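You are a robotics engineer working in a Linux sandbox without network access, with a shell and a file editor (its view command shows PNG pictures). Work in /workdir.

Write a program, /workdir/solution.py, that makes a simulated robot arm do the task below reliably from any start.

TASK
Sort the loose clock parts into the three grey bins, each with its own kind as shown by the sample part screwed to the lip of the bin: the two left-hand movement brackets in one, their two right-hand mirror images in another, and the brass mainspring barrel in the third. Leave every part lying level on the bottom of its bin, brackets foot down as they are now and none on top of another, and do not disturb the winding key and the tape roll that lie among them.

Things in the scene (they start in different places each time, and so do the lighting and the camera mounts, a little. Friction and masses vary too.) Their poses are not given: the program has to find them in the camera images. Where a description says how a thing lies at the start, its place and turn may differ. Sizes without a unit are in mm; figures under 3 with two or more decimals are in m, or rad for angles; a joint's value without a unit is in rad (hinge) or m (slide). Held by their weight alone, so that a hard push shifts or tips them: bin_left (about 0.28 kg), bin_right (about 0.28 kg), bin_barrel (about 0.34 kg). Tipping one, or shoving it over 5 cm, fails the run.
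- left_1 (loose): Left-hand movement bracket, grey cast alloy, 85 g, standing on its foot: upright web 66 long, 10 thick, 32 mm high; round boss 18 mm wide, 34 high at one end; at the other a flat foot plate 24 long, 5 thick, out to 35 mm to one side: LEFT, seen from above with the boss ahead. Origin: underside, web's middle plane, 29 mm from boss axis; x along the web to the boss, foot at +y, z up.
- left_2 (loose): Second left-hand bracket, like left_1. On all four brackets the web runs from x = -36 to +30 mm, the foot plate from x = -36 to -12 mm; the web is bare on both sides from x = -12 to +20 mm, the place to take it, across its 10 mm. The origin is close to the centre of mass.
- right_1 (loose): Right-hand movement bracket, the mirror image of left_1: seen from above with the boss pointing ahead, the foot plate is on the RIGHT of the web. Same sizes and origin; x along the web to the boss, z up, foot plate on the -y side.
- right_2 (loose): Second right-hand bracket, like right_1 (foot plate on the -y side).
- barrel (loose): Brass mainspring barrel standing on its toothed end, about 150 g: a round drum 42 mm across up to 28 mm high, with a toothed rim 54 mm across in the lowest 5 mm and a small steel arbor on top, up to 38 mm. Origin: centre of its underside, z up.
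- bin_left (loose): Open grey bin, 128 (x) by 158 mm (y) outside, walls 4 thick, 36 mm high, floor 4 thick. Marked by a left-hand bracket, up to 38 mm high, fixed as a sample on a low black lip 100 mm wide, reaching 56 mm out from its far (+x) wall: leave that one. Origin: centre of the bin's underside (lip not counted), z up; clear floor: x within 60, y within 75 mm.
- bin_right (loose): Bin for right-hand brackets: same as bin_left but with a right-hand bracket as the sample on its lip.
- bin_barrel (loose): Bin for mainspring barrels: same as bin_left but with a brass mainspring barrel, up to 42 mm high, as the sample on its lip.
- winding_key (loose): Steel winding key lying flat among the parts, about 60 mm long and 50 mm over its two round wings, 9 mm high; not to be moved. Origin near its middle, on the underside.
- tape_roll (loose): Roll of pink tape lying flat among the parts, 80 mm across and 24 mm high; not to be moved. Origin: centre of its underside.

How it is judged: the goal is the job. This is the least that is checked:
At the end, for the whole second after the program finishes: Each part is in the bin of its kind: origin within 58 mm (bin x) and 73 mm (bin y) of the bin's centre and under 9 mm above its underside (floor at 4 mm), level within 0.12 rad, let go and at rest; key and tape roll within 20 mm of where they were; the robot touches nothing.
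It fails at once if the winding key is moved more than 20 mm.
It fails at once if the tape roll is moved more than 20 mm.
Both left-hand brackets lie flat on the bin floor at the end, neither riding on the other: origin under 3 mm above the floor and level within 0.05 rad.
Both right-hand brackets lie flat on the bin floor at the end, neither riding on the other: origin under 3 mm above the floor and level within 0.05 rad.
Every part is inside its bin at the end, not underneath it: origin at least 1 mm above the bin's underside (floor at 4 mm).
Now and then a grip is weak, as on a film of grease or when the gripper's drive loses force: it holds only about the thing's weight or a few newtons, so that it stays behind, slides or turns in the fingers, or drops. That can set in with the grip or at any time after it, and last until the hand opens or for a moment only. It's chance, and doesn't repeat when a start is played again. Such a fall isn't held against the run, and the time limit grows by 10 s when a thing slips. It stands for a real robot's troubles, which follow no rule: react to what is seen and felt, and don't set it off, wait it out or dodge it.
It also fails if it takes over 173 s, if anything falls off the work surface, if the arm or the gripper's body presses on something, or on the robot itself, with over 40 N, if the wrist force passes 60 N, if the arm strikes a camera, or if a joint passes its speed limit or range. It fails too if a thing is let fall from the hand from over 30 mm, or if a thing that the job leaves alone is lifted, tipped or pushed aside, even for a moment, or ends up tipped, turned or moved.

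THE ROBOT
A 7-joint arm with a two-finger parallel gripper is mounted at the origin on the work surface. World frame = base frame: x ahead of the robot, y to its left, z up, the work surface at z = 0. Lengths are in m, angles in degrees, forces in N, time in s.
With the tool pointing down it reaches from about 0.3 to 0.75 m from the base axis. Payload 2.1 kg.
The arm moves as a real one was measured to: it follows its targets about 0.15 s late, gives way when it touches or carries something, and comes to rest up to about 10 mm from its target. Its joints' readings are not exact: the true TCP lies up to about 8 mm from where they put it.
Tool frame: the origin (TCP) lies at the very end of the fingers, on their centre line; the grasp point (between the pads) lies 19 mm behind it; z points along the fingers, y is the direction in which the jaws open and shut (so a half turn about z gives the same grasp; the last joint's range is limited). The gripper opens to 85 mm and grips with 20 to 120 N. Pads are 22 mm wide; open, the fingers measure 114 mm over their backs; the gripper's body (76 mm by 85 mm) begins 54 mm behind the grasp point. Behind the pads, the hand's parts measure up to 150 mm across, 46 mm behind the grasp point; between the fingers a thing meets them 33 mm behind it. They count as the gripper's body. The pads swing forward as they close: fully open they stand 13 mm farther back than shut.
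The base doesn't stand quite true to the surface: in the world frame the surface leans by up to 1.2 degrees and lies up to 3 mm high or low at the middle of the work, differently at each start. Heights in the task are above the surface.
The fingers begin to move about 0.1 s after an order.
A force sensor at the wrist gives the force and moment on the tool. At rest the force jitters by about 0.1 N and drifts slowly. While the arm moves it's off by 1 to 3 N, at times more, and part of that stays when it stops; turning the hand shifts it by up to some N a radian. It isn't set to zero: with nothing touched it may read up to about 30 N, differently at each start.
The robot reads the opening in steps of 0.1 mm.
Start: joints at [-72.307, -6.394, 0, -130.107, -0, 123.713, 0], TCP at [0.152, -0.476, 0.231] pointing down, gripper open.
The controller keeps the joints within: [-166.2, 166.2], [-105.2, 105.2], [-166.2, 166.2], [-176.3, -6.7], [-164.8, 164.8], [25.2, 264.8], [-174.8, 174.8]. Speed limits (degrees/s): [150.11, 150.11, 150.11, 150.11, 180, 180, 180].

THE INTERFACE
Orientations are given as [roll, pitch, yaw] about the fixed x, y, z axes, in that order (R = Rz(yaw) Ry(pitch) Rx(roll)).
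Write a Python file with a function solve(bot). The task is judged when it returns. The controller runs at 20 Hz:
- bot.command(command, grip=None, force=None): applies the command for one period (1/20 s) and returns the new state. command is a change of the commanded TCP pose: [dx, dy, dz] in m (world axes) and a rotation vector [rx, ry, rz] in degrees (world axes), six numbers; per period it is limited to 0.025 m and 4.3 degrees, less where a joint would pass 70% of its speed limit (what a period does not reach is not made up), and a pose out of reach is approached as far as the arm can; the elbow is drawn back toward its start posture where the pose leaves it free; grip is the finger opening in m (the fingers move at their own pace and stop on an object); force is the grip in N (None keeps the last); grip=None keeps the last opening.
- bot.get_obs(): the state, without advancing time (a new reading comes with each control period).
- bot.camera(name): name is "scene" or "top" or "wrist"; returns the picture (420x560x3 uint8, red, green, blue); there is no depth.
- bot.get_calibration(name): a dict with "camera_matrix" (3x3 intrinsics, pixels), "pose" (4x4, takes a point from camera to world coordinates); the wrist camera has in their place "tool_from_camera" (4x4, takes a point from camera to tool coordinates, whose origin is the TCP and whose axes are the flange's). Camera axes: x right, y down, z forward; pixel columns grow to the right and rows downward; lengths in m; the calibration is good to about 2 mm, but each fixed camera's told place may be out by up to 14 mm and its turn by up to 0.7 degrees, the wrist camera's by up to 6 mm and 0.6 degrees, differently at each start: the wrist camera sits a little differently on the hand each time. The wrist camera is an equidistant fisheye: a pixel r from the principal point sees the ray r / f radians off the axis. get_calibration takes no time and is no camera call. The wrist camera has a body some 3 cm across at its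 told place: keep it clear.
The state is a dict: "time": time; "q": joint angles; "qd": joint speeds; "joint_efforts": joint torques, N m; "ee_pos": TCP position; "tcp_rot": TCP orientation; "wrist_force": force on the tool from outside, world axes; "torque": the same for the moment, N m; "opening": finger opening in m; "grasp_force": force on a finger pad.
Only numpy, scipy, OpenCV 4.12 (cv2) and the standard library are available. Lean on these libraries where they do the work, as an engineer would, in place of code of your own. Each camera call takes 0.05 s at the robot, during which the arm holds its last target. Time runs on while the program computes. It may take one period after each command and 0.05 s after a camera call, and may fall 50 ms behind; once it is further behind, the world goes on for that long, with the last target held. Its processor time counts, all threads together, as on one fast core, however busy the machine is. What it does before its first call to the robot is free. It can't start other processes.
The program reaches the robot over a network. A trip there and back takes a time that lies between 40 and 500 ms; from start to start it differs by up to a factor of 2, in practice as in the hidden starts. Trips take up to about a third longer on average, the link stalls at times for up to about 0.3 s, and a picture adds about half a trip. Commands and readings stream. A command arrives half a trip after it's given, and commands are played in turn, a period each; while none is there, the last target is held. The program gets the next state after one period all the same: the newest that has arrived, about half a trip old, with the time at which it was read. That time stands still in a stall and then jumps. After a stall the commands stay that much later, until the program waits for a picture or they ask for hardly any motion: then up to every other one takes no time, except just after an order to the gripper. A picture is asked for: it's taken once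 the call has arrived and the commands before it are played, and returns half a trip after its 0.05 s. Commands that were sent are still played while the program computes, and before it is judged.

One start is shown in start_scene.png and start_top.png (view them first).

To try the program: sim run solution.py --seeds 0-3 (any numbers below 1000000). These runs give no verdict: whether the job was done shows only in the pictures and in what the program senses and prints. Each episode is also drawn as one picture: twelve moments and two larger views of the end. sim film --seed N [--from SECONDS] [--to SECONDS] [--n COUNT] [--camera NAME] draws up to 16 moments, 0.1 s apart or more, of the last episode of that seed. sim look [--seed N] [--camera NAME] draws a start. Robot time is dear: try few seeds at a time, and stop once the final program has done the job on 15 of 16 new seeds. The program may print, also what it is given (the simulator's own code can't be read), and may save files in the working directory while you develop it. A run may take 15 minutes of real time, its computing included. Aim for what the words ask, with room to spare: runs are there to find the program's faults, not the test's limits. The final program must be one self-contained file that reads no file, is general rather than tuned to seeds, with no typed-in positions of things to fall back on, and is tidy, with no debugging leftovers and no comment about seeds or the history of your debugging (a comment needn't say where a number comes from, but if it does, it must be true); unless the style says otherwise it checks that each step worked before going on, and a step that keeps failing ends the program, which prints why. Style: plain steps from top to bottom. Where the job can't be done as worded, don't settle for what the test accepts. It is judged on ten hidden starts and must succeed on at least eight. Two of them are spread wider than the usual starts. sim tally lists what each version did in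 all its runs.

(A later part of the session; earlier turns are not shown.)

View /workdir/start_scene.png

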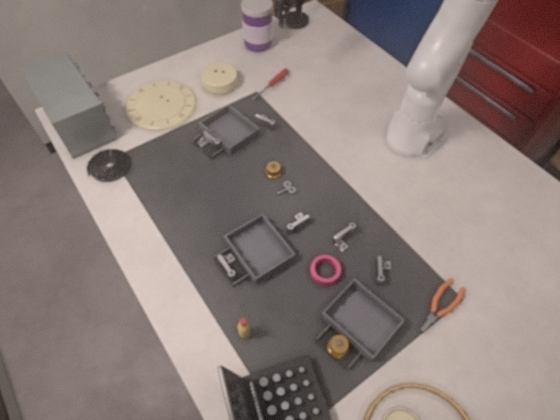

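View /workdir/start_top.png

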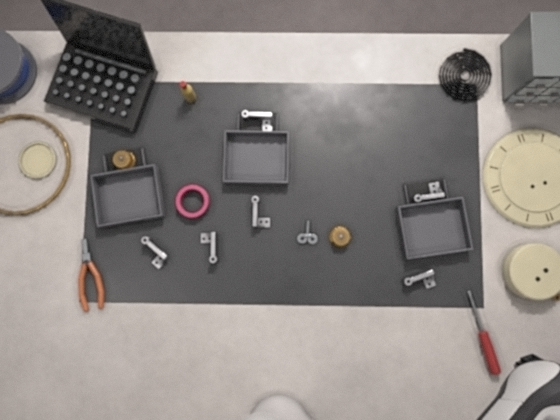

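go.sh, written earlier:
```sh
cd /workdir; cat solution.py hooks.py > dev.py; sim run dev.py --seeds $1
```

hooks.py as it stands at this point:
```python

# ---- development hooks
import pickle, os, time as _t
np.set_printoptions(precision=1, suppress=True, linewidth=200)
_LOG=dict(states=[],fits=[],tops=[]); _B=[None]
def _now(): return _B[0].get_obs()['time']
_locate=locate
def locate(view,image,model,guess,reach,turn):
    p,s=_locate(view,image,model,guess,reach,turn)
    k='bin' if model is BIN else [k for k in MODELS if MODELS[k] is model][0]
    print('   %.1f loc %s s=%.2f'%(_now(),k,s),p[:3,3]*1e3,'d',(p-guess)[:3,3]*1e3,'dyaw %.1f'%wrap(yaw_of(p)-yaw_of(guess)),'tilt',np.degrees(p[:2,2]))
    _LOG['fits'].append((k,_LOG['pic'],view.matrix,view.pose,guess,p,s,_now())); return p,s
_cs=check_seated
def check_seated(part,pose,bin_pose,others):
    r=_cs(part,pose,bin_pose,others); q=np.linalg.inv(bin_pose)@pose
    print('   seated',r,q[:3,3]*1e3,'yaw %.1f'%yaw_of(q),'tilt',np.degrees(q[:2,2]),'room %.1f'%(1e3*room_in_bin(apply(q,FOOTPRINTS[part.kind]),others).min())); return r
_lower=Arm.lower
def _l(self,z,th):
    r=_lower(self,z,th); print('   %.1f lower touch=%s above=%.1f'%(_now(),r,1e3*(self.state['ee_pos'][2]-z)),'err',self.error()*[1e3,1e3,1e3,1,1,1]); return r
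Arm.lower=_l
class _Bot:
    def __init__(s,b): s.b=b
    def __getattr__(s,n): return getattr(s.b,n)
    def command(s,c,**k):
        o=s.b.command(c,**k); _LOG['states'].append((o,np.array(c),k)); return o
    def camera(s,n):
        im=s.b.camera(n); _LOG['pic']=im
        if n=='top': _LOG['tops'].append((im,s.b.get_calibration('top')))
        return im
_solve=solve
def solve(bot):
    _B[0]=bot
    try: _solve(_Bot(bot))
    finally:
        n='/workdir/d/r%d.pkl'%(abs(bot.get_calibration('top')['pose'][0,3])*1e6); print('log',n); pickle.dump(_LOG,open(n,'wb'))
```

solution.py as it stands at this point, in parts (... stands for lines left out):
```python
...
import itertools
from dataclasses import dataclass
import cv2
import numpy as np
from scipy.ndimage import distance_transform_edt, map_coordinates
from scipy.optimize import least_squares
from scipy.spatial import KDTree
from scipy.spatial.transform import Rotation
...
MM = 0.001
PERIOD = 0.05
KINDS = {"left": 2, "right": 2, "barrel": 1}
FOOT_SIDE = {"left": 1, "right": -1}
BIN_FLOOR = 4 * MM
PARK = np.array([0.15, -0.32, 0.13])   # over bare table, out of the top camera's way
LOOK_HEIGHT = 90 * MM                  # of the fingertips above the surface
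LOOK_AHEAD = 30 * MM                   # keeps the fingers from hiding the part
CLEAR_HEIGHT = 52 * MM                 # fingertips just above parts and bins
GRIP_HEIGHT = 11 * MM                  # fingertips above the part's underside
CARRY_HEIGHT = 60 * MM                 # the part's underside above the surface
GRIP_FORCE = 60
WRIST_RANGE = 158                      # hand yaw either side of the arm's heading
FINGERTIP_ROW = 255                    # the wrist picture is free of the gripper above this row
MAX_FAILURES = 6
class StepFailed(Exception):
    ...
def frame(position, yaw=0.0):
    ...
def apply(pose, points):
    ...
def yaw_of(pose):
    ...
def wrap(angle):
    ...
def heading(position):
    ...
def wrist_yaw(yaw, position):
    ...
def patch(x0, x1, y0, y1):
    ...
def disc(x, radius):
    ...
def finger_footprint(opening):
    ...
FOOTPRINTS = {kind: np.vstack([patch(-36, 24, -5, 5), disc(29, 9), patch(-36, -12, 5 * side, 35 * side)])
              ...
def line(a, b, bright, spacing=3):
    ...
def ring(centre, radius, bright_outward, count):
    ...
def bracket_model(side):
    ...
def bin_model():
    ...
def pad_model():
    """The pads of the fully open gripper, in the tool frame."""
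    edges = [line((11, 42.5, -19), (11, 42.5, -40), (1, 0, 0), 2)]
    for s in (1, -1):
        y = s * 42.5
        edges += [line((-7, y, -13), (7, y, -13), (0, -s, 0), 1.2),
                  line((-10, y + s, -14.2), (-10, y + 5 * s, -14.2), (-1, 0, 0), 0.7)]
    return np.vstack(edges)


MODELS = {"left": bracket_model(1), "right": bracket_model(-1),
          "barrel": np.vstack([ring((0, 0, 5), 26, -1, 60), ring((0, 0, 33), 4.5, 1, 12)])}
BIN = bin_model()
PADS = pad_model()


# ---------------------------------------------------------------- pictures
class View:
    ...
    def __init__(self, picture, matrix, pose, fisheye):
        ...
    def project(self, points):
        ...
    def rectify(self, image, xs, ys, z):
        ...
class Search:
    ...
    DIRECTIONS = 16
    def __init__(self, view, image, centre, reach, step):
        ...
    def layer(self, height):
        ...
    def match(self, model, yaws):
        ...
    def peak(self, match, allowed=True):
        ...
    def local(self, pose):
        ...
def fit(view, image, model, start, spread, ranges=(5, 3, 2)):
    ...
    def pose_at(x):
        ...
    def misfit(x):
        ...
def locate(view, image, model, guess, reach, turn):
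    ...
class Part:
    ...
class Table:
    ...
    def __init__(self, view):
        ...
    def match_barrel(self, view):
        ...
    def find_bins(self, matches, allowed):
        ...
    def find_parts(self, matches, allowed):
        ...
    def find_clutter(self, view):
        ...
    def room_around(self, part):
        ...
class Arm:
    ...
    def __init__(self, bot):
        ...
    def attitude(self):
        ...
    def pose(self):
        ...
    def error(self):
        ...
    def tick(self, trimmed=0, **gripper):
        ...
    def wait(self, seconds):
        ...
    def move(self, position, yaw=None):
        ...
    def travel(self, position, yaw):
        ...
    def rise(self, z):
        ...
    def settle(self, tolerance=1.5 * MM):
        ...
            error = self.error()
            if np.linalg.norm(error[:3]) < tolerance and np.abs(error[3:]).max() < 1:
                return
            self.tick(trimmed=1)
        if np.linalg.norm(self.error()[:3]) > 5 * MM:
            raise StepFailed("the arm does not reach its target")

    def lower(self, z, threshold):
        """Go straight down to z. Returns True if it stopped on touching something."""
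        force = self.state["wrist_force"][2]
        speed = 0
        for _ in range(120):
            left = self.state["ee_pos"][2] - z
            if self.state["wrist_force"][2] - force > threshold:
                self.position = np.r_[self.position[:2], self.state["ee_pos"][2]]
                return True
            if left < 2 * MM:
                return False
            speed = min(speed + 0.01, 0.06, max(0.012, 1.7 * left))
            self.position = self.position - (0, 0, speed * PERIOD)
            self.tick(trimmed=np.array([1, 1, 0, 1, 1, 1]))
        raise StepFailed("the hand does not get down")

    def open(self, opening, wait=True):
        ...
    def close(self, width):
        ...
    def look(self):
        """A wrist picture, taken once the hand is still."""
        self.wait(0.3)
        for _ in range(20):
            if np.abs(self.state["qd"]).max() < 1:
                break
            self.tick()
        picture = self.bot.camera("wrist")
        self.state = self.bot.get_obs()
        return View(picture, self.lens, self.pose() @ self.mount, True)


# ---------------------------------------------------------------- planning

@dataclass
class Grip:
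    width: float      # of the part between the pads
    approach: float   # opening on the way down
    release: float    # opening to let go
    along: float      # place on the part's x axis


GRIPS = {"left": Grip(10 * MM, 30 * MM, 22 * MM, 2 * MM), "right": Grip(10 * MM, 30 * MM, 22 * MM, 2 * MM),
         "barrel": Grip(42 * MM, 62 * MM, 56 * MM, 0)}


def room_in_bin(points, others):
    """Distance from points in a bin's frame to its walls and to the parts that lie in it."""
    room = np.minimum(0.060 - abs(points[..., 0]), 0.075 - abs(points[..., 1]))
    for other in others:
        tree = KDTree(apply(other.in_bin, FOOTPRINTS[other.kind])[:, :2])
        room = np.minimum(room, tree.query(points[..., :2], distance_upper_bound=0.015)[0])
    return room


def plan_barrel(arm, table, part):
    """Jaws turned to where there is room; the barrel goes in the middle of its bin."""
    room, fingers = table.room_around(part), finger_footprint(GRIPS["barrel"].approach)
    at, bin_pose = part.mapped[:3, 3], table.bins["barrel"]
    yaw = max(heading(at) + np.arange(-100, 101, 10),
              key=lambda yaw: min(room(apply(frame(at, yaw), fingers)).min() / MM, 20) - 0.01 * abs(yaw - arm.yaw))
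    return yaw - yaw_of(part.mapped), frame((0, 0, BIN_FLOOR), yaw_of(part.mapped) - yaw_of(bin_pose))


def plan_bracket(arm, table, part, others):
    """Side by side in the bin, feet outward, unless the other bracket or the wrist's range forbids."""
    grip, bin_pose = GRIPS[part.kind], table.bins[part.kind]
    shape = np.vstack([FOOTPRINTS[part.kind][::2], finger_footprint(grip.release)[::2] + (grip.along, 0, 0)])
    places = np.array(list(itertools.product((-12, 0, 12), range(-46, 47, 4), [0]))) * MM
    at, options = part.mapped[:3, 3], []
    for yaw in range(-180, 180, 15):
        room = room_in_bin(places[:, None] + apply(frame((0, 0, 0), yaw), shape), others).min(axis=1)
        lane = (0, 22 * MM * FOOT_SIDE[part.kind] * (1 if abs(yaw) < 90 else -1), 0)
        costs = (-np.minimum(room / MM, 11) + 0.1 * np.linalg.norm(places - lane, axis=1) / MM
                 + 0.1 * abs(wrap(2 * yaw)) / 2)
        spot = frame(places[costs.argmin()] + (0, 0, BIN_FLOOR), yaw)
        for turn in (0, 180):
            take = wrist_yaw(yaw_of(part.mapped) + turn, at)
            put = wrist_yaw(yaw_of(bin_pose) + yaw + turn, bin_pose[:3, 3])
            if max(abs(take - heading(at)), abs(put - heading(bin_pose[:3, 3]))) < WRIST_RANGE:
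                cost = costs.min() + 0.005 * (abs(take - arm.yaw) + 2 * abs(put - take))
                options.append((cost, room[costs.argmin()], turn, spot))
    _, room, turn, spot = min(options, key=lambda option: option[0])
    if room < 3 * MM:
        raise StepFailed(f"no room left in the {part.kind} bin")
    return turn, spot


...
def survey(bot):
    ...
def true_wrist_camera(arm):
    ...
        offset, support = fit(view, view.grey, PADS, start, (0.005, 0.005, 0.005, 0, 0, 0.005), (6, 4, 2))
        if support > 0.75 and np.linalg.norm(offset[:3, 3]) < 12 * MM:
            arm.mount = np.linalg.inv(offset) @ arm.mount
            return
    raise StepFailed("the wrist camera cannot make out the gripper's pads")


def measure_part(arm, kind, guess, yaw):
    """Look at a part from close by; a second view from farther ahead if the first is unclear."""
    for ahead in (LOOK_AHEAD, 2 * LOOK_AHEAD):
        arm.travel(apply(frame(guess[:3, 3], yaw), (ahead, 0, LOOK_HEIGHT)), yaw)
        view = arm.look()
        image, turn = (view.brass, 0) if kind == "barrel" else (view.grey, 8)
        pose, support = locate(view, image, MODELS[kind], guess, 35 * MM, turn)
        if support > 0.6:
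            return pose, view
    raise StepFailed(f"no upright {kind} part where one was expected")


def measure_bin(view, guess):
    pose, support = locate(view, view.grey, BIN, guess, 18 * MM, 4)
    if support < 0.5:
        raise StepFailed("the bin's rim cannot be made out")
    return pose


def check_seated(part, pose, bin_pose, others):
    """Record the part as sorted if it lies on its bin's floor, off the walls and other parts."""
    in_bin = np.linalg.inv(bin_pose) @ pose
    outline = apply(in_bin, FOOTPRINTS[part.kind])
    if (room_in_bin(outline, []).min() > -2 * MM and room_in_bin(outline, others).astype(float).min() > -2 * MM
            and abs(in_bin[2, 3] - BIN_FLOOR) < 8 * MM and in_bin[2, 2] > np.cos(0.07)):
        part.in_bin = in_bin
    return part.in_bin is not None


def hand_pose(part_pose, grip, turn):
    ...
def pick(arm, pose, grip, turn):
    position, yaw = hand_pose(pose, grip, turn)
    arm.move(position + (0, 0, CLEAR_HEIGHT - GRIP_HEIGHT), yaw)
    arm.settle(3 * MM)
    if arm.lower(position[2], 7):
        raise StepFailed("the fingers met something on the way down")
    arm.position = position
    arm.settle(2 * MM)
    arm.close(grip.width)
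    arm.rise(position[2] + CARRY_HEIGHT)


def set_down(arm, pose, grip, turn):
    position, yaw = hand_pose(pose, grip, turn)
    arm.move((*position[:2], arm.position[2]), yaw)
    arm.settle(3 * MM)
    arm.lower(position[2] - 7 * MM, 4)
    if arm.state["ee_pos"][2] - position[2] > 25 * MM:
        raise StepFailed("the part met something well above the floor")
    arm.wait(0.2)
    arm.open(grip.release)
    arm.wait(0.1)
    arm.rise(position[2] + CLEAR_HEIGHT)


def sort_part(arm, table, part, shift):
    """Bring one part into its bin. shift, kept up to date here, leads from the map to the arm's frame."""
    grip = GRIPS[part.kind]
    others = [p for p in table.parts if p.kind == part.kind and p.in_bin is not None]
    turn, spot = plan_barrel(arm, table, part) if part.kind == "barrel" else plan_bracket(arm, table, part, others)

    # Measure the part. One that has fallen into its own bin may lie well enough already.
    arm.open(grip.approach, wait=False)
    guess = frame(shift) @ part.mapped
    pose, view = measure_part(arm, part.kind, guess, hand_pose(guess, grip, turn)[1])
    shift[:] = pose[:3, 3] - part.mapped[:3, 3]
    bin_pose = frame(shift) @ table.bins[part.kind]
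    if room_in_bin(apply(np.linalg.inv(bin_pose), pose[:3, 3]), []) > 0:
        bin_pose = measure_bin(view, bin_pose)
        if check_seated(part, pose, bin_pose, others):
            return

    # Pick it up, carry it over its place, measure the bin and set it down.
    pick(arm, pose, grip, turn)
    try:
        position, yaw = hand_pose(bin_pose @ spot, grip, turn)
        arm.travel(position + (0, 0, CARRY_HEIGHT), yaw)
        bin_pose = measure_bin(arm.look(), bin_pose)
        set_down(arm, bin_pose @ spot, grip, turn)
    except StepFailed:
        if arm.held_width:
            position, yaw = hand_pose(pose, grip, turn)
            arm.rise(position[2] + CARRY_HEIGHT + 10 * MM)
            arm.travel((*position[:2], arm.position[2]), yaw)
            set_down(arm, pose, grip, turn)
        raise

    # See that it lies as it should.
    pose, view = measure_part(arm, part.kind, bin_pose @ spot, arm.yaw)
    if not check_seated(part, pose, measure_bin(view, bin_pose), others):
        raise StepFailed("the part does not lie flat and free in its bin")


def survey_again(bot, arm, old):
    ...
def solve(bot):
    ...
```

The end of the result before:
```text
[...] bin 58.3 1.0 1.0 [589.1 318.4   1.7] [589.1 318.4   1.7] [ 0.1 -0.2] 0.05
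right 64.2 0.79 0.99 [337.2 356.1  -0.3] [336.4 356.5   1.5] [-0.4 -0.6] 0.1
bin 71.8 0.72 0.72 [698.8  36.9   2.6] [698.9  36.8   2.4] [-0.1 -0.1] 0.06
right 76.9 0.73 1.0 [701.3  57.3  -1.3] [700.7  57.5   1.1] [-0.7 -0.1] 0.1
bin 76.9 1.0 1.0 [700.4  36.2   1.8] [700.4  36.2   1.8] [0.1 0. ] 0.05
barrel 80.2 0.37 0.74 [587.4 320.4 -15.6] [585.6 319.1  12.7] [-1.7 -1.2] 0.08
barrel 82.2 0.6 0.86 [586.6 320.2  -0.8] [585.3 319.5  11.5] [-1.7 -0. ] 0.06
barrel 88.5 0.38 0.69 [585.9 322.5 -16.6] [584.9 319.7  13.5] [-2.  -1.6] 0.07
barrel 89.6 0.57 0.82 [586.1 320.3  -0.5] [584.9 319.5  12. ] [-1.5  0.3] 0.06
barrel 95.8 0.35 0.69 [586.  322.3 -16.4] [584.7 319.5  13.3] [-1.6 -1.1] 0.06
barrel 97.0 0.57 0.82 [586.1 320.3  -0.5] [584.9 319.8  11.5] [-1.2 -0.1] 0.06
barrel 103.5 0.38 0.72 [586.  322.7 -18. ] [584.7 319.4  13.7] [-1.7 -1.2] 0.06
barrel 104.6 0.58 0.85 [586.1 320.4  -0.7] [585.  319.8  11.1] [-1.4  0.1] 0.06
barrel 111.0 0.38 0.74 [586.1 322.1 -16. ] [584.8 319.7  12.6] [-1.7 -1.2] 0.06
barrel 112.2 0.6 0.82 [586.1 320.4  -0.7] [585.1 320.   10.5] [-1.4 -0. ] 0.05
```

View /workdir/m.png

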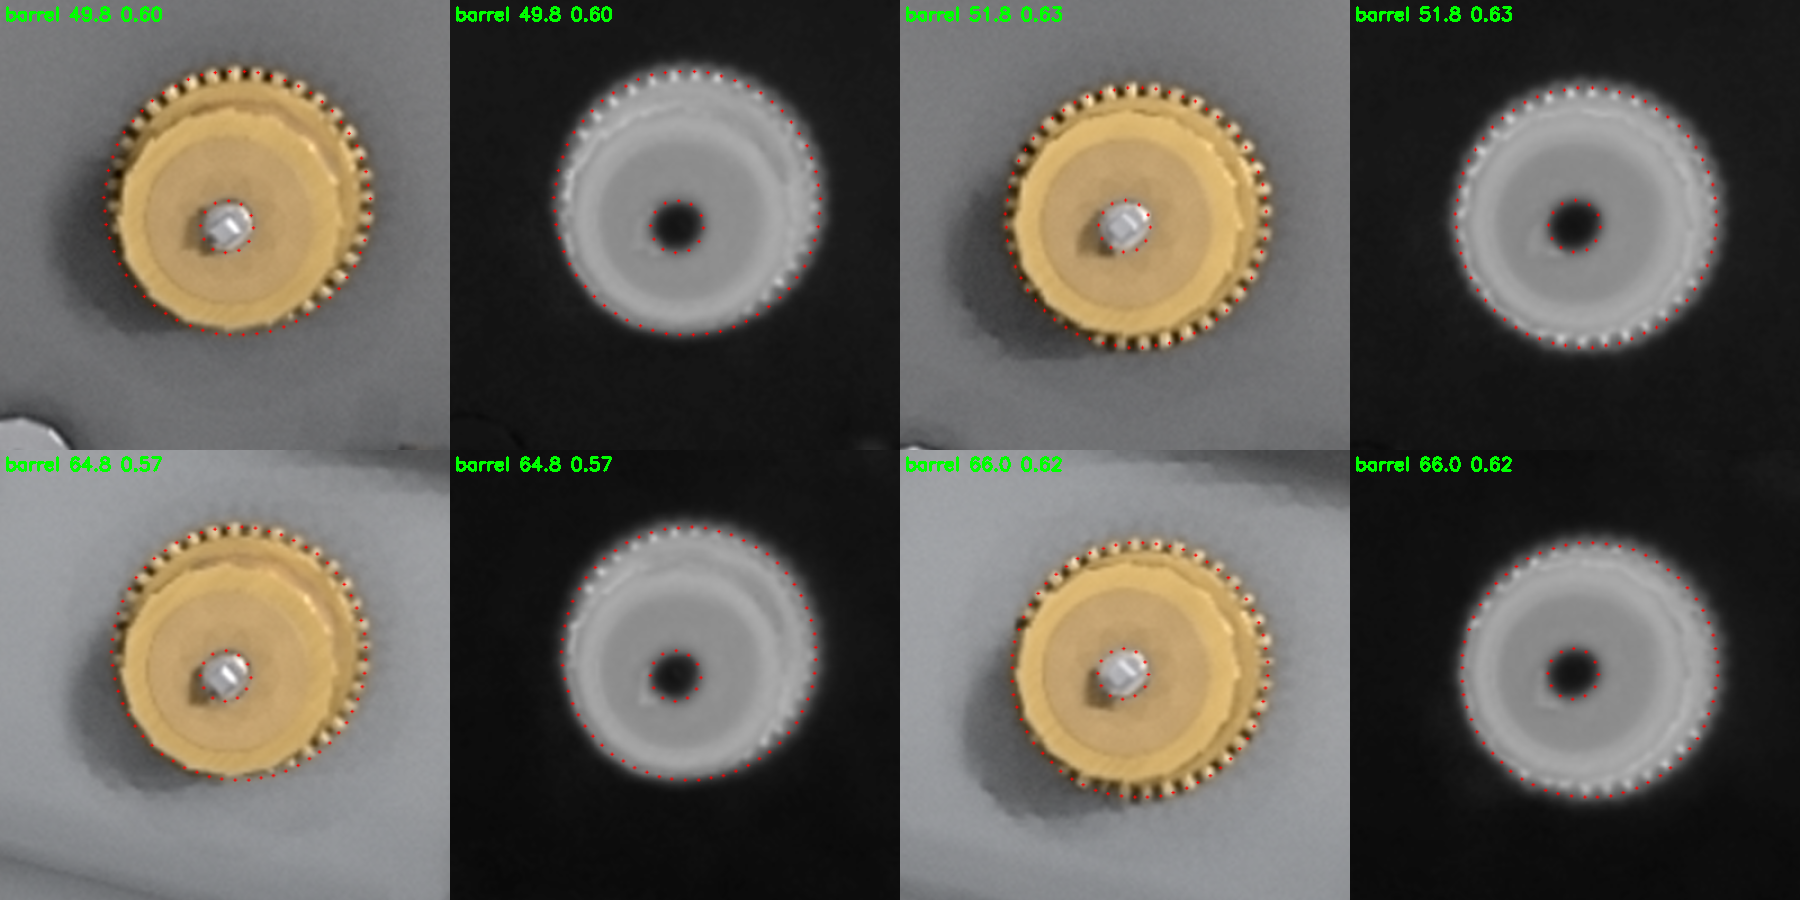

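```bash
cd /workdir; cat > ed.py <<'E'
class Ed:
    def __init__(s,f='solution.py'): s.f=f; s.s=open(f).read()
    def rep(s,a,b):
        assert s.s.count(a)==1,(s.s.count(a),a); s.s=s.s.replace(a,b)
    def span(s,a,b,new):
        i=s.s.index(a); j=s.s.index(b,i) if b else len(s.s); s.s=s.s[:i]+new+s.s[j:]
    def save(s): open(s.f,'w').write(s.s)
E
python3 - <<'E'
from ed import Ed
e=Ed()
e.rep("ring((0, 0, 5), 26, -1, 60)","ring((0, 0, 5), 26.6, -1, 60)")
e.rep("LOOK_AHEAD = 30 * MM                   # keeps the fingers from hiding the part\n","")
e.span("    def lower(","    def open(",'''    def lower(self, z, threshold, beyond=0.0):
        """Go straight down to z, slowly at the end, and up to `beyond` farther.
        Returns True if it stopped on touching something."""
        force, speed, end = self.state["wrist_force"][2], 0, z - beyond
        for _ in range(140):
            if self.state["wrist_force"][2] - force > threshold:
                self.position = np.r_[self.position[:2], self.state["ee_pos"][2]]
                return True
            if self.state["ee_pos"][2] - end < 2 * MM:
                return False
            speed = min(speed + 0.01, np.clip(2 * (self.position[2] - z), 0.018, 0.05))
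            self.position = np.r_[self.position[:2], max(end, self.position[2] - speed * PERIOD)]
            self.tick(trimmed=np.array([1, 1, self.position[2] == end, 1, 1, 1]))
        raise StepFailed("the hand does not get down")

''')
e.rep('''    arm.position = position
    arm.settle(2 * MM)
''','''    arm.settle(3 * MM)
''')
e.rep("arm.lower(position[2] - 7 * MM, 4)","arm.lower(position[2], 4, beyond=9 * MM)")
e.rep('''Grip(10 * MM, 30 * MM, 22 * MM, 2 * MM), "right": Grip(10 * MM, 30 * MM, 22 * MM, 2 * MM),''','''Grip(10 * MM, 30 * MM, 26 * MM, 2 * MM), "right": Grip(10 * MM, 30 * MM, 26 * MM, 2 * MM),''')
e.rep("Grip(42 * MM, 62 * MM, 56 * MM, 0)","Grip(42 * MM, 62 * MM, 60 * MM, 0)")
e.span("def measure_part","def measure_bin",'''def measure_part(arm, kind, guess, yaw):
    """Look straight down on a part, and once more from a little aside if that view is unclear."""
    for aside in (0, 25 * MM):
        offset = (-arm.mount[0, 3] - aside, arm.mount[1, 3], LOOK_HEIGHT)
        arm.travel(apply(frame(guess[:3, 3], yaw), offset), yaw)
        view = arm.look()
        image, turn = (view.brass, 0) if kind == "barrel" else (view.grey, 8)
        pose, support = locate(view, image, MODELS[kind], guess, 35 * MM, turn)
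        if support > 0.6:
            return pose, view
    raise StepFailed(f"no upright {kind} part where one was expected")


''')
e.rep("if support < 0.5:","if support < 0.4:")
e.rep('''    if (room_in_bin(outline, []).min() > -2 * MM and room_in_bin(outline, others).astype(float).min() > -2 * MM
            and abs(in_bin[2, 3] - BIN_FLOOR) < 8 * MM and in_bin[2, 2] > np.cos(0.07)):''','''    if (room_to_walls(outline).min() > -2 * MM and room_to_parts(outline, others).min() > 2.5 * MM
            and abs(in_bin[2, 3] - BIN_FLOOR) < 10 * MM and in_bin[2, 2] > np.cos(0.08)):''')
e.span("def room_in_bin","def plan_barrel",'''def room_to_walls(points):
    """Distance from points in a bin's frame to its walls; negative outside."""
    return np.minimum(0.060 - abs(points[..., 0]), 0.075 - abs(points[..., 1]))


def room_to_parts(points, parts):
    """Distance from points in a bin's frame to the parts that lie in it; infinite beyond 15 mm."""
    room = np.full(points.shape[:-1], np.inf)
    for part in parts:
        tree = KDTree(apply(part.in_bin, FOOTPRINTS[part.kind])[:, :2])
        room = np.minimum(room, tree.query(points[..., :2], distance_upper_bound=15 * MM)[0])
    return room


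''')
e.rep('''        room = room_in_bin(places[:, None] + apply(frame((0, 0, 0), yaw), shape), others).min(axis=1)
''','''        points = places[:, None] + apply(frame((0, 0, 0), yaw), shape)
        room = np.minimum(room_to_walls(points), room_to_parts(points, others)).min(axis=1)
''')
e.rep("room_in_bin(apply(np.linalg.inv(bin_pose), pose[:3, 3]), [])","room_to_walls(apply(np.linalg.inv(bin_pose), pose[:3, 3]))")
e.save()
h=Ed('hooks.py')
h.rep("room_in_bin(apply(q,FOOTPRINTS[part.kind]),others)","room_to_walls(apply(q,FOOTPRINTS[part.kind]))")
h.rep("def _l(self,z,th):\n    r=_lower(self,z,th)","def _l(self,z,th,**k):\n    r=_lower(self,z,th,**k)")
h.save()
E
time bash go.sh 1-4
```

```text
seed 1: ran (86.19 s, 1.75 s of it while the program computed)
  peaks (forces smoothed over 0.04 s; joint_speed as a share of its limit): {'wrist_N': 9.29, 'joint_speed': 0.55}
  printed:
       5.8 loc left s=1.00 [ 391.9 -247.6    1. ] d [ 13.9 -25.6   1. ] dyaw -4.0 tilt [-0.2 -0. ]
       9.2 lower touch=False above=2.0 err [-0.1  0.2 -2.   0.1 -0.   0. ]
       12.6 loc bin s=0.97 [ 579.8 -307.     2.2] d [ 1.9 -1.4  1.1] dyaw -2.3 tilt [0.2 0.1]
       15.8 lower touch=True above=-3.1 err [-2.   0.8  0.  -0.   0.1  0.2]
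       18.5 loc left s=0.99 [ 589.6 -330.6    2.6] d [ 6.1 -1.9 -3.6] dyaw -0.1 tilt [-1.5  0.4]
       18.6 loc bin s=1.00 [ 579.2 -308.1    2.7] d [-0.6 -1.   0.5] dyaw 0.0 tilt [0.5 0.7]
       seated True [  6.4 -24.   -0.3] yaw 179.8 tilt [-2.  0.] room 15.9
     18.5 s  left part lies in its bin
       23.4 loc left s=1.00 [ 432.6 -174.2    2. ] d [0.7 3.4 0.9] dyaw -4.2 tilt [1.5 1.2]
       26.9 lower touch=False above=1.1 err [-0.8 -0.2 -1.1 -0.2 -0.1  0.3]
       30.3 loc bin s=0.81 [ 579.9 -307.     4.5] d [ 1.3 -4.8  2.5] dyaw -2.1 tilt [ 0.3 -0.1]
       33.6 lower touch=True above=-4.2 err [-1.5  0.4  0.  -0.1  0.1  0.2]
       36.4 loc left s=1.00 [ 575.9 -287.     4.3] d [-0.2 -1.6 -4.2] dyaw -0.3 tilt [1.9 1.2]
       36.4 loc bin s=1.00 [ 580.1 -307.1    3.2] d [ 0.2 -0.1 -1.3] dyaw -0.3 tilt [0.3 0.9]
       seated True [-0.8 20.5  1.4] yaw 0.1 tilt [1.6 0.1] room 19.5
     36.3 s  left part lies in its bin
       38.6 loc right s=1.00 [493.6 -15.2   1.1] d [ 0.9  1.  -0.9] dyaw 2.4 tilt [0.6 0. ]
       42.2 lower touch=False above=1.4 err [-1.6  0.1 -1.4  0.  -0.2  0.1]
       47.4 loc bin s=0.67 [700.1  35.9   0.9] d [ 2.5  1.1 -0.2] dyaw 0.4 tilt [ 0.3 -0.1]
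       50.3 lower touch=True above=-0.6 err [-3.2  0.6  0.   0.3  0.1 -0.2]
       53.2 loc right s=0.99 [700.6  12.    2.7] d [ 1.5 -1.9 -2.2] dyaw -0.1 tilt [0.8 0.5]
       53.2 loc bin s=1.00 [701.   35.4   0.2] d [ 0.9 -0.4 -0.7] dyaw -0.2 tilt [0.1 0.8]
       seated True [  0.8 -23.5   2.1] yaw 0.1 tilt [ 0.7 -0.3] room 16.5
     53.2 s  right part lies in its bin
       55.3 loc barrel s=0.76 [417.3 162.5  -4.8] d [ 3.7  5.7 -5.9] dyaw -0.0 tilt [0.3 1. ]
       58.7 lower touch=False above=1.2 err [-0.5 -0.3 -1.2  0.  -0.1  0.1]
       62.3 loc bin s=1.00 [588.7 318.8   2.6] d [-0.6 -1.7  7.4] dyaw 0.4 tilt [ 0.1 -0.2]
       65.2 lower touch=False above=-7.8 err [-1.7 -0.7 -1.2  0.   0.1  0. ]
       68.0 loc barrel s=0.79 [589.1 318.6  -2.7] d [ 0.4 -0.2 -9.3] dyaw -0.0 tilt [-0.1 -0. ]
       68.0 loc bin s=1.00 [589.9 318.3   1.6] d [ 1.2 -0.5 -1. ] dyaw -0.1 tilt [-0.3  0.3]
       seated True [-0.9  0.3 -4.3] yaw 0.1 tilt [ 0.2 -0.3] room 32.1
     68.0 s  barrel part lies in its bin
       70.2 loc right s=1.00 [336.7 356.2   2.2] d [-2.6 -0.2  7.1] dyaw -0.4 tilt [-0.3 -0.1]
       73.7 lower touch=False above=1.3 err [-0.8 -0.5 -1.3  0.2  0.   0.2]
       78.7 loc bin s=0.70 [698.7  36.8   2.3] d [ 0.  -3.5  0. ] dyaw 0.5 tilt [0. 0.]
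       81.8 lower touch=True above=-5.5 err [-2.5 -0.2  0.  -0.   0.1 -0.3]
       84.8 loc right s=1.00 [699.2  57.3   1.9] d [-0.4 -1.5 -4.4] dyaw -0.2 tilt [-0.3  0.2]
       84.8 loc bin s=1.00 [700.4  35.8   0.7] d [ 1.7 -0.9 -1.5] dyaw -0.3 tilt [0.1 0.8]
       seated True [-2.2 21.3  1.4] yaw -179.9 tilt [-0.4 -0.6] room 18.6
     84.7 s  right part lies in its bin
    All parts are sorted.
    log /workdir/d/r371546.pkl
seed 2: ran (92.66 s, 2.66 s of it while the program computed)
  peaks (forces smoothed over 0.04 s; joint_speed as a share of its limit): {'wrist_N': 9.08, 'joint_speed': 0.56}
  printed:
       6.5 loc right s=0.99 [ 371.1 -380.5   -3.4] d [-8.9 -6.5 -3.4] dyaw -1.9 tilt [-0.2 -0.3]
       9.7 lower touch=False above=1.5 err [-0.5 -0.6 -1.5 -0.1  0.2 -0.1]
       13.2 loc bin s=1.00 [ 604.9 -242.8    0.4] d [-0.2 -0.3  3.9] dyaw 1.4 tilt [-0.6 -0.2]
       15.8 lower touch=True above=-0.1 err [-2.4  0.4  0.   0.1  0.  -0.1]
       18.7 loc right s=0.99 [ 612.  -222.5    3. ] d [ 3.1 -1.3 -1.5] dyaw 0.4 tilt [-1.5 -0.1]
       18.8 loc bin s=1.00 [ 604.6 -242.9    0.6] d [-0.3 -0.1  0.1] dyaw -0.0 tilt [-0.6 -0.2]
       seated True [ 3.5 21.4  2.3] yaw -179.6 tilt [-0.9 -0.1] room 18.3
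     18.7 s  right part lies in its bin
       20.6 loc barrel s=0.64 [ 457.5 -182.1   -3.8] d [ 6.4  2.5 -0.4] dyaw 0.0 tilt [-1.1 -0.2]
       24.1 lower touch=False above=1.8 err [-0.7 -0.4 -1.8 -0.1 -0.   0.1]
       27.6 loc bin s=1.00 [642.5  -8.    3.3] d [-7.   0.   7.1] dyaw 0.6 tilt [-0.4  0. ]
       31.7 lower touch=True above=-2.7 err [-1.1  0.7  0.   0.2  0.1 -0.2]
       34.6 loc barrel s=0.83 [643.2  -9.5   1.9] d [ 0.7 -1.4 -5.3] dyaw 0.0 tilt [-1.2 -0.4]
       34.7 loc bin s=1.00 [642.9  -8.5   3.4] d [ 0.4 -0.4  0.2] dyaw -0.0 tilt [-0.7 -0.4]
       seated True [ 0.4 -1.  -1.5] yaw 9.1 tilt [-0.6 -0.1] room 32.6
     34.6 s  barrel part lies in its bin
       36.4 loc right s=1.00 [490.1 -58.5  -1.1] d [-5.4 -0.4  2.7] dyaw 1.7 tilt [ 0.1 -0.1]
       40.0 lower touch=False above=2.0 err [-0.4 -0.2 -2.  -0.1 -0.1 -0. ]
       43.4 loc bin s=0.96 [ 604.6 -243.1    0.3] d [-1.5 -2.6  1.4] dyaw 1.4 tilt [-0.3  0. ]
       46.5 lower touch=True above=4.9 err [-4.6  1.9  0.   0.   0.3 -0.4]
       49.4 loc right s=1.00 [ 604.1 -271.8    1.8] d [ 4.3 -3.1 -2.4] dyaw 0.2 tilt [0.3 0.4]
       49.4 loc bin s=1.00 [ 604.7 -243.2    0.4] d [ 0.1 -0.1  0.2] dyaw -0.0 tilt [-0.6 -0.1]
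       seated True [  4.7 -28.2   1.5] yaw 0.2 tilt [0.8 0.7] room 11.7
     49.3 s  right part lies in its bin
       51.6 loc left s=0.94 [464.3  59.1   0.9] d [ 0.2 -0.4  2. ] dyaw 0.7 tilt [ 0.1 -1.1]
       55.0 lower touch=False above=1.8 err [-0.4  0.1 -1.8  0.1 -0.1  0.1]
     56.5 s  the part slipped out of the fingers
       63.2 loc left s=0.99 [345.  340.3   3.3] d [ 0.7 -0.9  2.4] dyaw -1.6 tilt [-1.7  0.5]
       66.6 lower touch=False above=1.5 err [-0.3 -0.  -1.5  0.1  0.1  0. ]
       70.0 loc bin s=1.00 [552.4 280.2   6.7] d [-2.6 -0.1  3.5] dyaw -0.8 tilt [-0.3  0.2]
       73.7 lower touch=True above=-2.6 err [-0.8 -1.5  0.  -0.2  0.  -0.1]
       76.3 loc left s=1.00 [548.6 259.4   7.1] d [-0.   0.9 -3.7] dyaw 0.2 tilt [-2.7 -0. ]
       76.3 loc bin s=0.98 [553.5 279.8   6.9] d [ 1.1 -0.4  0.1] dyaw 0.1 tilt [-0.9 -0.6]
       seated True [ -1.4 -21.    0.5] yaw -179.8 tilt [-1.9  0.2] room 19.1
     76.3 s  left part lies in its bin
       79.2 loc left s=0.97 [473.8  62.4   0.8] d [ 0.8  2.1 -2.5] dyaw 0.7 tilt [ 0.1 -1.2]
       82.6 lower touch=False above=1.8 err [-0.6  0.8 -1.8  0.2 -0.   0.1]
       86.0 loc bin s=1.00 [552.4 279.9   5.8] d [-3.4 -2.5  5. ] dyaw -0.7 tilt [-0.6  0.5]
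       88.6 lower touch=True above=0.3 err [-0.4 -0.5  0.  -0.1  0.  -0. ]
       91.2 loc left s=0.99 [558.2 307.1   8.1] d [ 1.5  1.5 -1.5] dyaw 3.2 tilt [ 1.3 -1.3]
       91.2 loc bin s=0.98 [553.3 280.2   7. ] d [0.9 0.3 1.2] dyaw -0.0 tilt [-1.1 -0.7]
       seated True [ 0.3 27.4  0.6] yaw 3.2 tilt [ 2.4 -0.1] room 13.4
     91.2 s  left part lies in its bin
    All parts are sorted.
    log /workdir/d/r366123.pkl
seed 3: ran (86.09 s, 1.78 s of it while the program computed)
  peaks (forces smoothed over 0.04 s; joint_speed as a share of its limit): {'wrist_N': 17.18, 'joint_speed': 0.57}
  printed:
       5.8 loc left s=0.99 [ 404.  -423.6   -6.8] d [ 2.   4.4 -6.8] dyaw 1.4 tilt [0.1 0.2]
       9.4 lower touch=False above=1.3 err [-0.9  0.7 -1.3 -0.1 -0.1  0. ]
       12.8 loc bin s=1.00 [ 553.6 -336.9    0.7] d [-0.4 -1.3  7.5] dyaw -1.7 tilt [-0.8  0. ]
       15.7 lower touch=True above=-5.4 err [-1.8  0.9  0.   0.   0.   0.2]
       18.5 loc left s=1.00 [ 553.9 -316.9    0.9] d [ 0.9 -2.  -3.8] dyaw -0.5 tilt [0.1 0.2]
       18.5 loc bin s=0.98 [ 554.2 -336.7    0.4] d [ 0.6  0.3 -0.4] dyaw -0.2 tilt [-1.6  0.8]
       seated True [ 0.2 19.7  0.8] yaw -0.3 tilt [ 1.7 -0.6] room 20.1
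     18.4 s  left part lies in its bin
       20.4 loc left s=1.00 [ 576.3 -157.2   -2.3] d [0.3 2.4 4.5] dyaw -2.5 tilt [-0.5  0.3]
       23.9 lower touch=False above=1.5 err [-0.6  0.  -1.5 -0.  -0.1  0.1]
       30.6 loc bin s=0.86 [ 553.2 -336.     0.1] d [-1.  -2.7  2.4] dyaw -1.6 tilt [-1.1  0.3]
       34.5 lower touch=True above=-1.9 err [-0.4  0.4  0.   0.1  0.  -0. ]
       37.2 loc left s=1.00 [ 556.  -365.     2.6] d [ 2.3 -3.  -1.7] dyaw 0.2 tilt [-2.   0.1]
       37.2 loc bin s=0.97 [ 552.5 -337.2    0. ] d [-0.7 -1.2 -0. ] dyaw -0.1 tilt [-0.8  0.4]
       seated True [  3.  -27.8   2.3] yaw -179.7 tilt [-1.2 -0.2] room 12.2
     37.1 s  left part lies in its bin
       39.0 loc barrel s=0.82 [ 421.5 -226.3  -10.5] d [ 3.2 -1.  -8.2] dyaw -0.1 tilt [-1.5  0.6]
       42.3 lower touch=False above=1.5 err [-0.1  0.2 -1.5  0.1 -0.   0.1]
       47.4 loc bin s=1.00 [554.8 260.7   3.3] d [-2.7  3.  13.9] dyaw -0.3 tilt [-1.6  0. ]
       51.0 lower touch=True above=-5.3 err [-0.8 -0.5  0.  -0.   0.1 -0. ]
       53.5 loc barrel s=0.86 [558.  262.   -0.8] d [ 3.3  1.2 -8.1] dyaw -0.0 tilt [-1.8  0. ]
       53.5 loc bin s=0.99 [554.9 259.9   3.3] d [ 0.1 -0.8 -0.1] dyaw 0.1 tilt [-1.5 -0.1]
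       seated True [ 3.   2.  -4.1] yaw -0.1 tilt [-0.3  0.1] room 30.0
     53.5 s  barrel part lies in its bin
       55.4 loc right s=1.00 [398.8 181.4  -3.9] d [-0.7  3.7  6.7] dyaw -2.4 tilt [-1.8  0.7]
       58.9 lower touch=False above=1.6 err [ 0.  -0.6 -1.6 -0.2 -0.1  0.2]
       62.5 loc bin s=1.00 [690.8  -0.1   5.5] d [-4.  -3.5  9.4] dyaw 0.5 tilt [-1. -0.]
       65.5 lower touch=True above=-1.8 err [-0.7  0.2  0.   0.1  0.1 -0.2]
       68.3 loc right s=0.99 [696.5  19.8   5.8] d [ 2.6 -1.9 -3.8] dyaw 0.5 tilt [-4.1  0.4]
       68.3 loc bin s=0.99 [691.6  -0.6   4.7] d [ 0.9 -0.5 -0.8] dyaw -0.2 tilt [-1.6  0.6]
       seated True [ 1.8 20.8  1.1] yaw -179.3 tilt [-2.5 -0.6] room 18.8
     68.3 s  right part lies in its bin
       71.2 loc right s=0.99 [493.  113.7  -3.4] d [ 0.2 -1.7  0.5] dyaw 0.5 tilt [-0.8  0.7]
       74.7 lower touch=False above=1.8 err [-0.4 -0.2 -1.8 -0.  -0.1 -0.1]
       78.9 loc bin s=0.97 [691.4  -0.1   4.7] d [-3.6 -1.7  8.1] dyaw 0.4 tilt [-1.3  0.4]
       81.8 lower touch=True above=-3.7 err [-1.   0.1  0.   0.   0.1  0. ]
       84.7 loc right s=0.99 [687.6 -27.3   3.5] d [ 0.1 -1.6 -5.2] dyaw -0.0 tilt [0.2 1. ]
       84.7 loc bin s=1.00 [691.9  -1.    4.1] d [ 0.5 -0.9 -0.6] dyaw -0.1 tilt [-1.3  0.7]
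       seated True [ -0.3 -26.7  -0.8] yaw 0.1 tilt [1.4 0.5] room 13.3
     84.6 s  right part lies in its bin
    All parts are sorted.
    log /workdir/d/r358702.pkl
seed 4: ran (92.79 s, 1.75 s of it while the program computed)
  peaks (forces smoothed over 0.04 s; joint_speed as a share of its limit): {'wrist_N': 7.65, 'joint_speed': 0.59}
  printed:
       6.1 loc left s=0.99 [ 422.2 -304.3    5.6] d [ 16.2 -10.3   5.6] dyaw -1.7 tilt [-0.3  1. ]
       9.5 lower touch=False above=1.5 err [-0.5  0.2 -1.5 -0.1 -0.  -0. ]
       15.2 loc bin s=1.00 [516.8 374.4   5.1] d [-3.4 12.7 -0.5] dyaw 1.7 tilt [-0.4  0.1]
       18.6 lower touch=True above=-2.4 err [-1.4 -1.2  0.  -0.1  0.1 -0. ]
       21.3 loc left s=1.00 [515.7 354.    7.4] d [ 2.9  1.2 -1.7] dyaw -0.5 tilt [-1.4  0.1]
       21.3 loc bin s=1.00 [517.2 374.5   4.8] d [ 0.5  0.1 -0.3] dyaw 0.1 tilt [-0.3  0.3]
       seated True [  2.2 -20.5   2.5] yaw 179.4 tilt [-1.  -0.4] room 19.1
     21.2 s  left part lies in its bin
       23.4 loc right s=1.00 [483.7 190.1   4.2] d [-2.5 10.4 -1.4] dyaw -1.0 tilt [-0.2  0.7]
       26.9 lower touch=False above=1.7 err [-0.6 -0.  -1.7  0.1 -0.  -0. ]
       32.2 loc bin s=0.74 [ 606.7 -347.3    7.5] d [ 5.  -7.4  3.3] dyaw 1.0 tilt [-0.1  0. ]
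       35.0 lower touch=True above=-0.9 err [-2.3  1.7  0.   0.1  0.   0. ]
       37.9 loc right s=0.99 [ 604.8 -371.8   10.3] d [ 1.1 -2.7 -1.2] dyaw -0.1 tilt [1.3 0.6]
       37.9 loc bin s=1.00 [ 607.3 -347.8    6.8] d [ 0.5 -0.4 -0.7] dyaw -0.2 tilt [0.3 1.2]
       seated True [  1.  -24.3   3. ] yaw 0.2 tilt [ 1.  -0.4] room 15.6
     37.9 s  right part lies in its bin
       40.0 loc barrel s=0.72 [ 429.1 -148.1    0. ] d [ 3.3 -4.2 -4.1] dyaw -0.0 tilt [0.2 0.3]
       43.5 lower touch=False above=1.7 err [-1.4  0.2 -1.7 -0.2 -0.2 -0.1]
       49.6 loc bin s=0.98 [603.6  73.3   5.2] d [-1.4  3.5  5.2] dyaw -1.0 tilt [-0.2 -0.1]
       53.1 lower touch=True above=-5.6 err [-0.9 -0.2  0.   0.   0.   0.2]
       55.7 loc barrel s=0.90 [605.9  72.    1.5] d [ 2.3 -1.3 -7.8] dyaw 0.0 tilt [-0.4  0.6]
       55.8 loc bin s=1.00 [603.9  73.4   4.8] d [ 0.3  0.1 -0.5] dyaw -0.2 tilt [-0.1  0.5]
       seated True [ 2.  -1.4 -3.3] yaw 0.2 tilt [-0.3  0.2] room 31.0
     55.7 s  barrel part lies in its bin
       57.9 loc left s=1.00 [371.6 237.6   4.9] d [-5.5  3.7  4.9] dyaw 3.2 tilt [-0.5  0.3]
       61.1 lower touch=False above=1.3 err [-0.3 -0.2 -1.3  0.  -0.  -0. ]
       67.6 loc bin s=0.98 [515.3 375.3   5.4] d [-0.3  3.8  0.5] dyaw 1.9 tilt [-0.2 -0.1]
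       70.3 lower touch=True above=-1.5 err [-1.8 -1.6  0.  -0.1  0.   0. ]
       73.1 loc left s=0.96 [525.1 402.    9.1] d [ 5.3  1.  -0.4] dyaw 0.1 tilt [0.2 0.3]
       73.1 loc bin s=0.97 [514.4 375.5   6.1] d [-0.9  0.1  0.6] dyaw -0.1 tilt [ 0.  -0.1]
       seated True [ 5.9 28.   3. ] yaw 0.2 tilt [0.1 0.5] room 12.0
     73.1 s  left part lies in its bin
       75.6 loc right s=1.00 [398.8 379.    2.9] d [-2.8  1.5 -2. ] dyaw -1.0 tilt [ 0.2 -1.7]
       79.2 lower touch=False above=1.1 err [-0.8 -0.4 -1.1  0.1 -0.1 -0.4]
       85.2 loc bin s=0.83 [ 605.2 -346.4    8.4] d [ 8.4 -7.4  5.5] dyaw 1.4 tilt [-0.   0.3]
       88.5 lower touch=False above=-7.1 err [-1.7  1.1 -1.9  0.1  0.2  0. ]
       91.4 loc right s=0.99 [ 609.1 -326.8    8.1] d [ 0.9 -2.2 -4.2] dyaw -0.2 tilt [-0.8  1.2]
       91.4 loc bin s=1.00 [ 607.3 -347.5    7.5] d [ 2.  -1.1 -0.9] dyaw -0.6 tilt [0.1 1.2]
       seated True [-1.1 20.7  1. ] yaw -179.6 tilt [-0.9 -0.1] room 19.0
     91.3 s  right part lies in its bin
    All parts are sorted.
    log /workdir/d/r368548.pkl
seed 1 drawn, picture: /workdir/pics/film_14_1.png
seed 2 drawn, picture: /workdir/pics/film_14_2.png
seed 3 drawn, picture: /workdir/pics/film_14_3.png
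seed 4 drawn, picture: /workdir/pics/film_14_4.png
4 run

real	3m25.089s
user	0m0.055s
sys	0m0.011s
```

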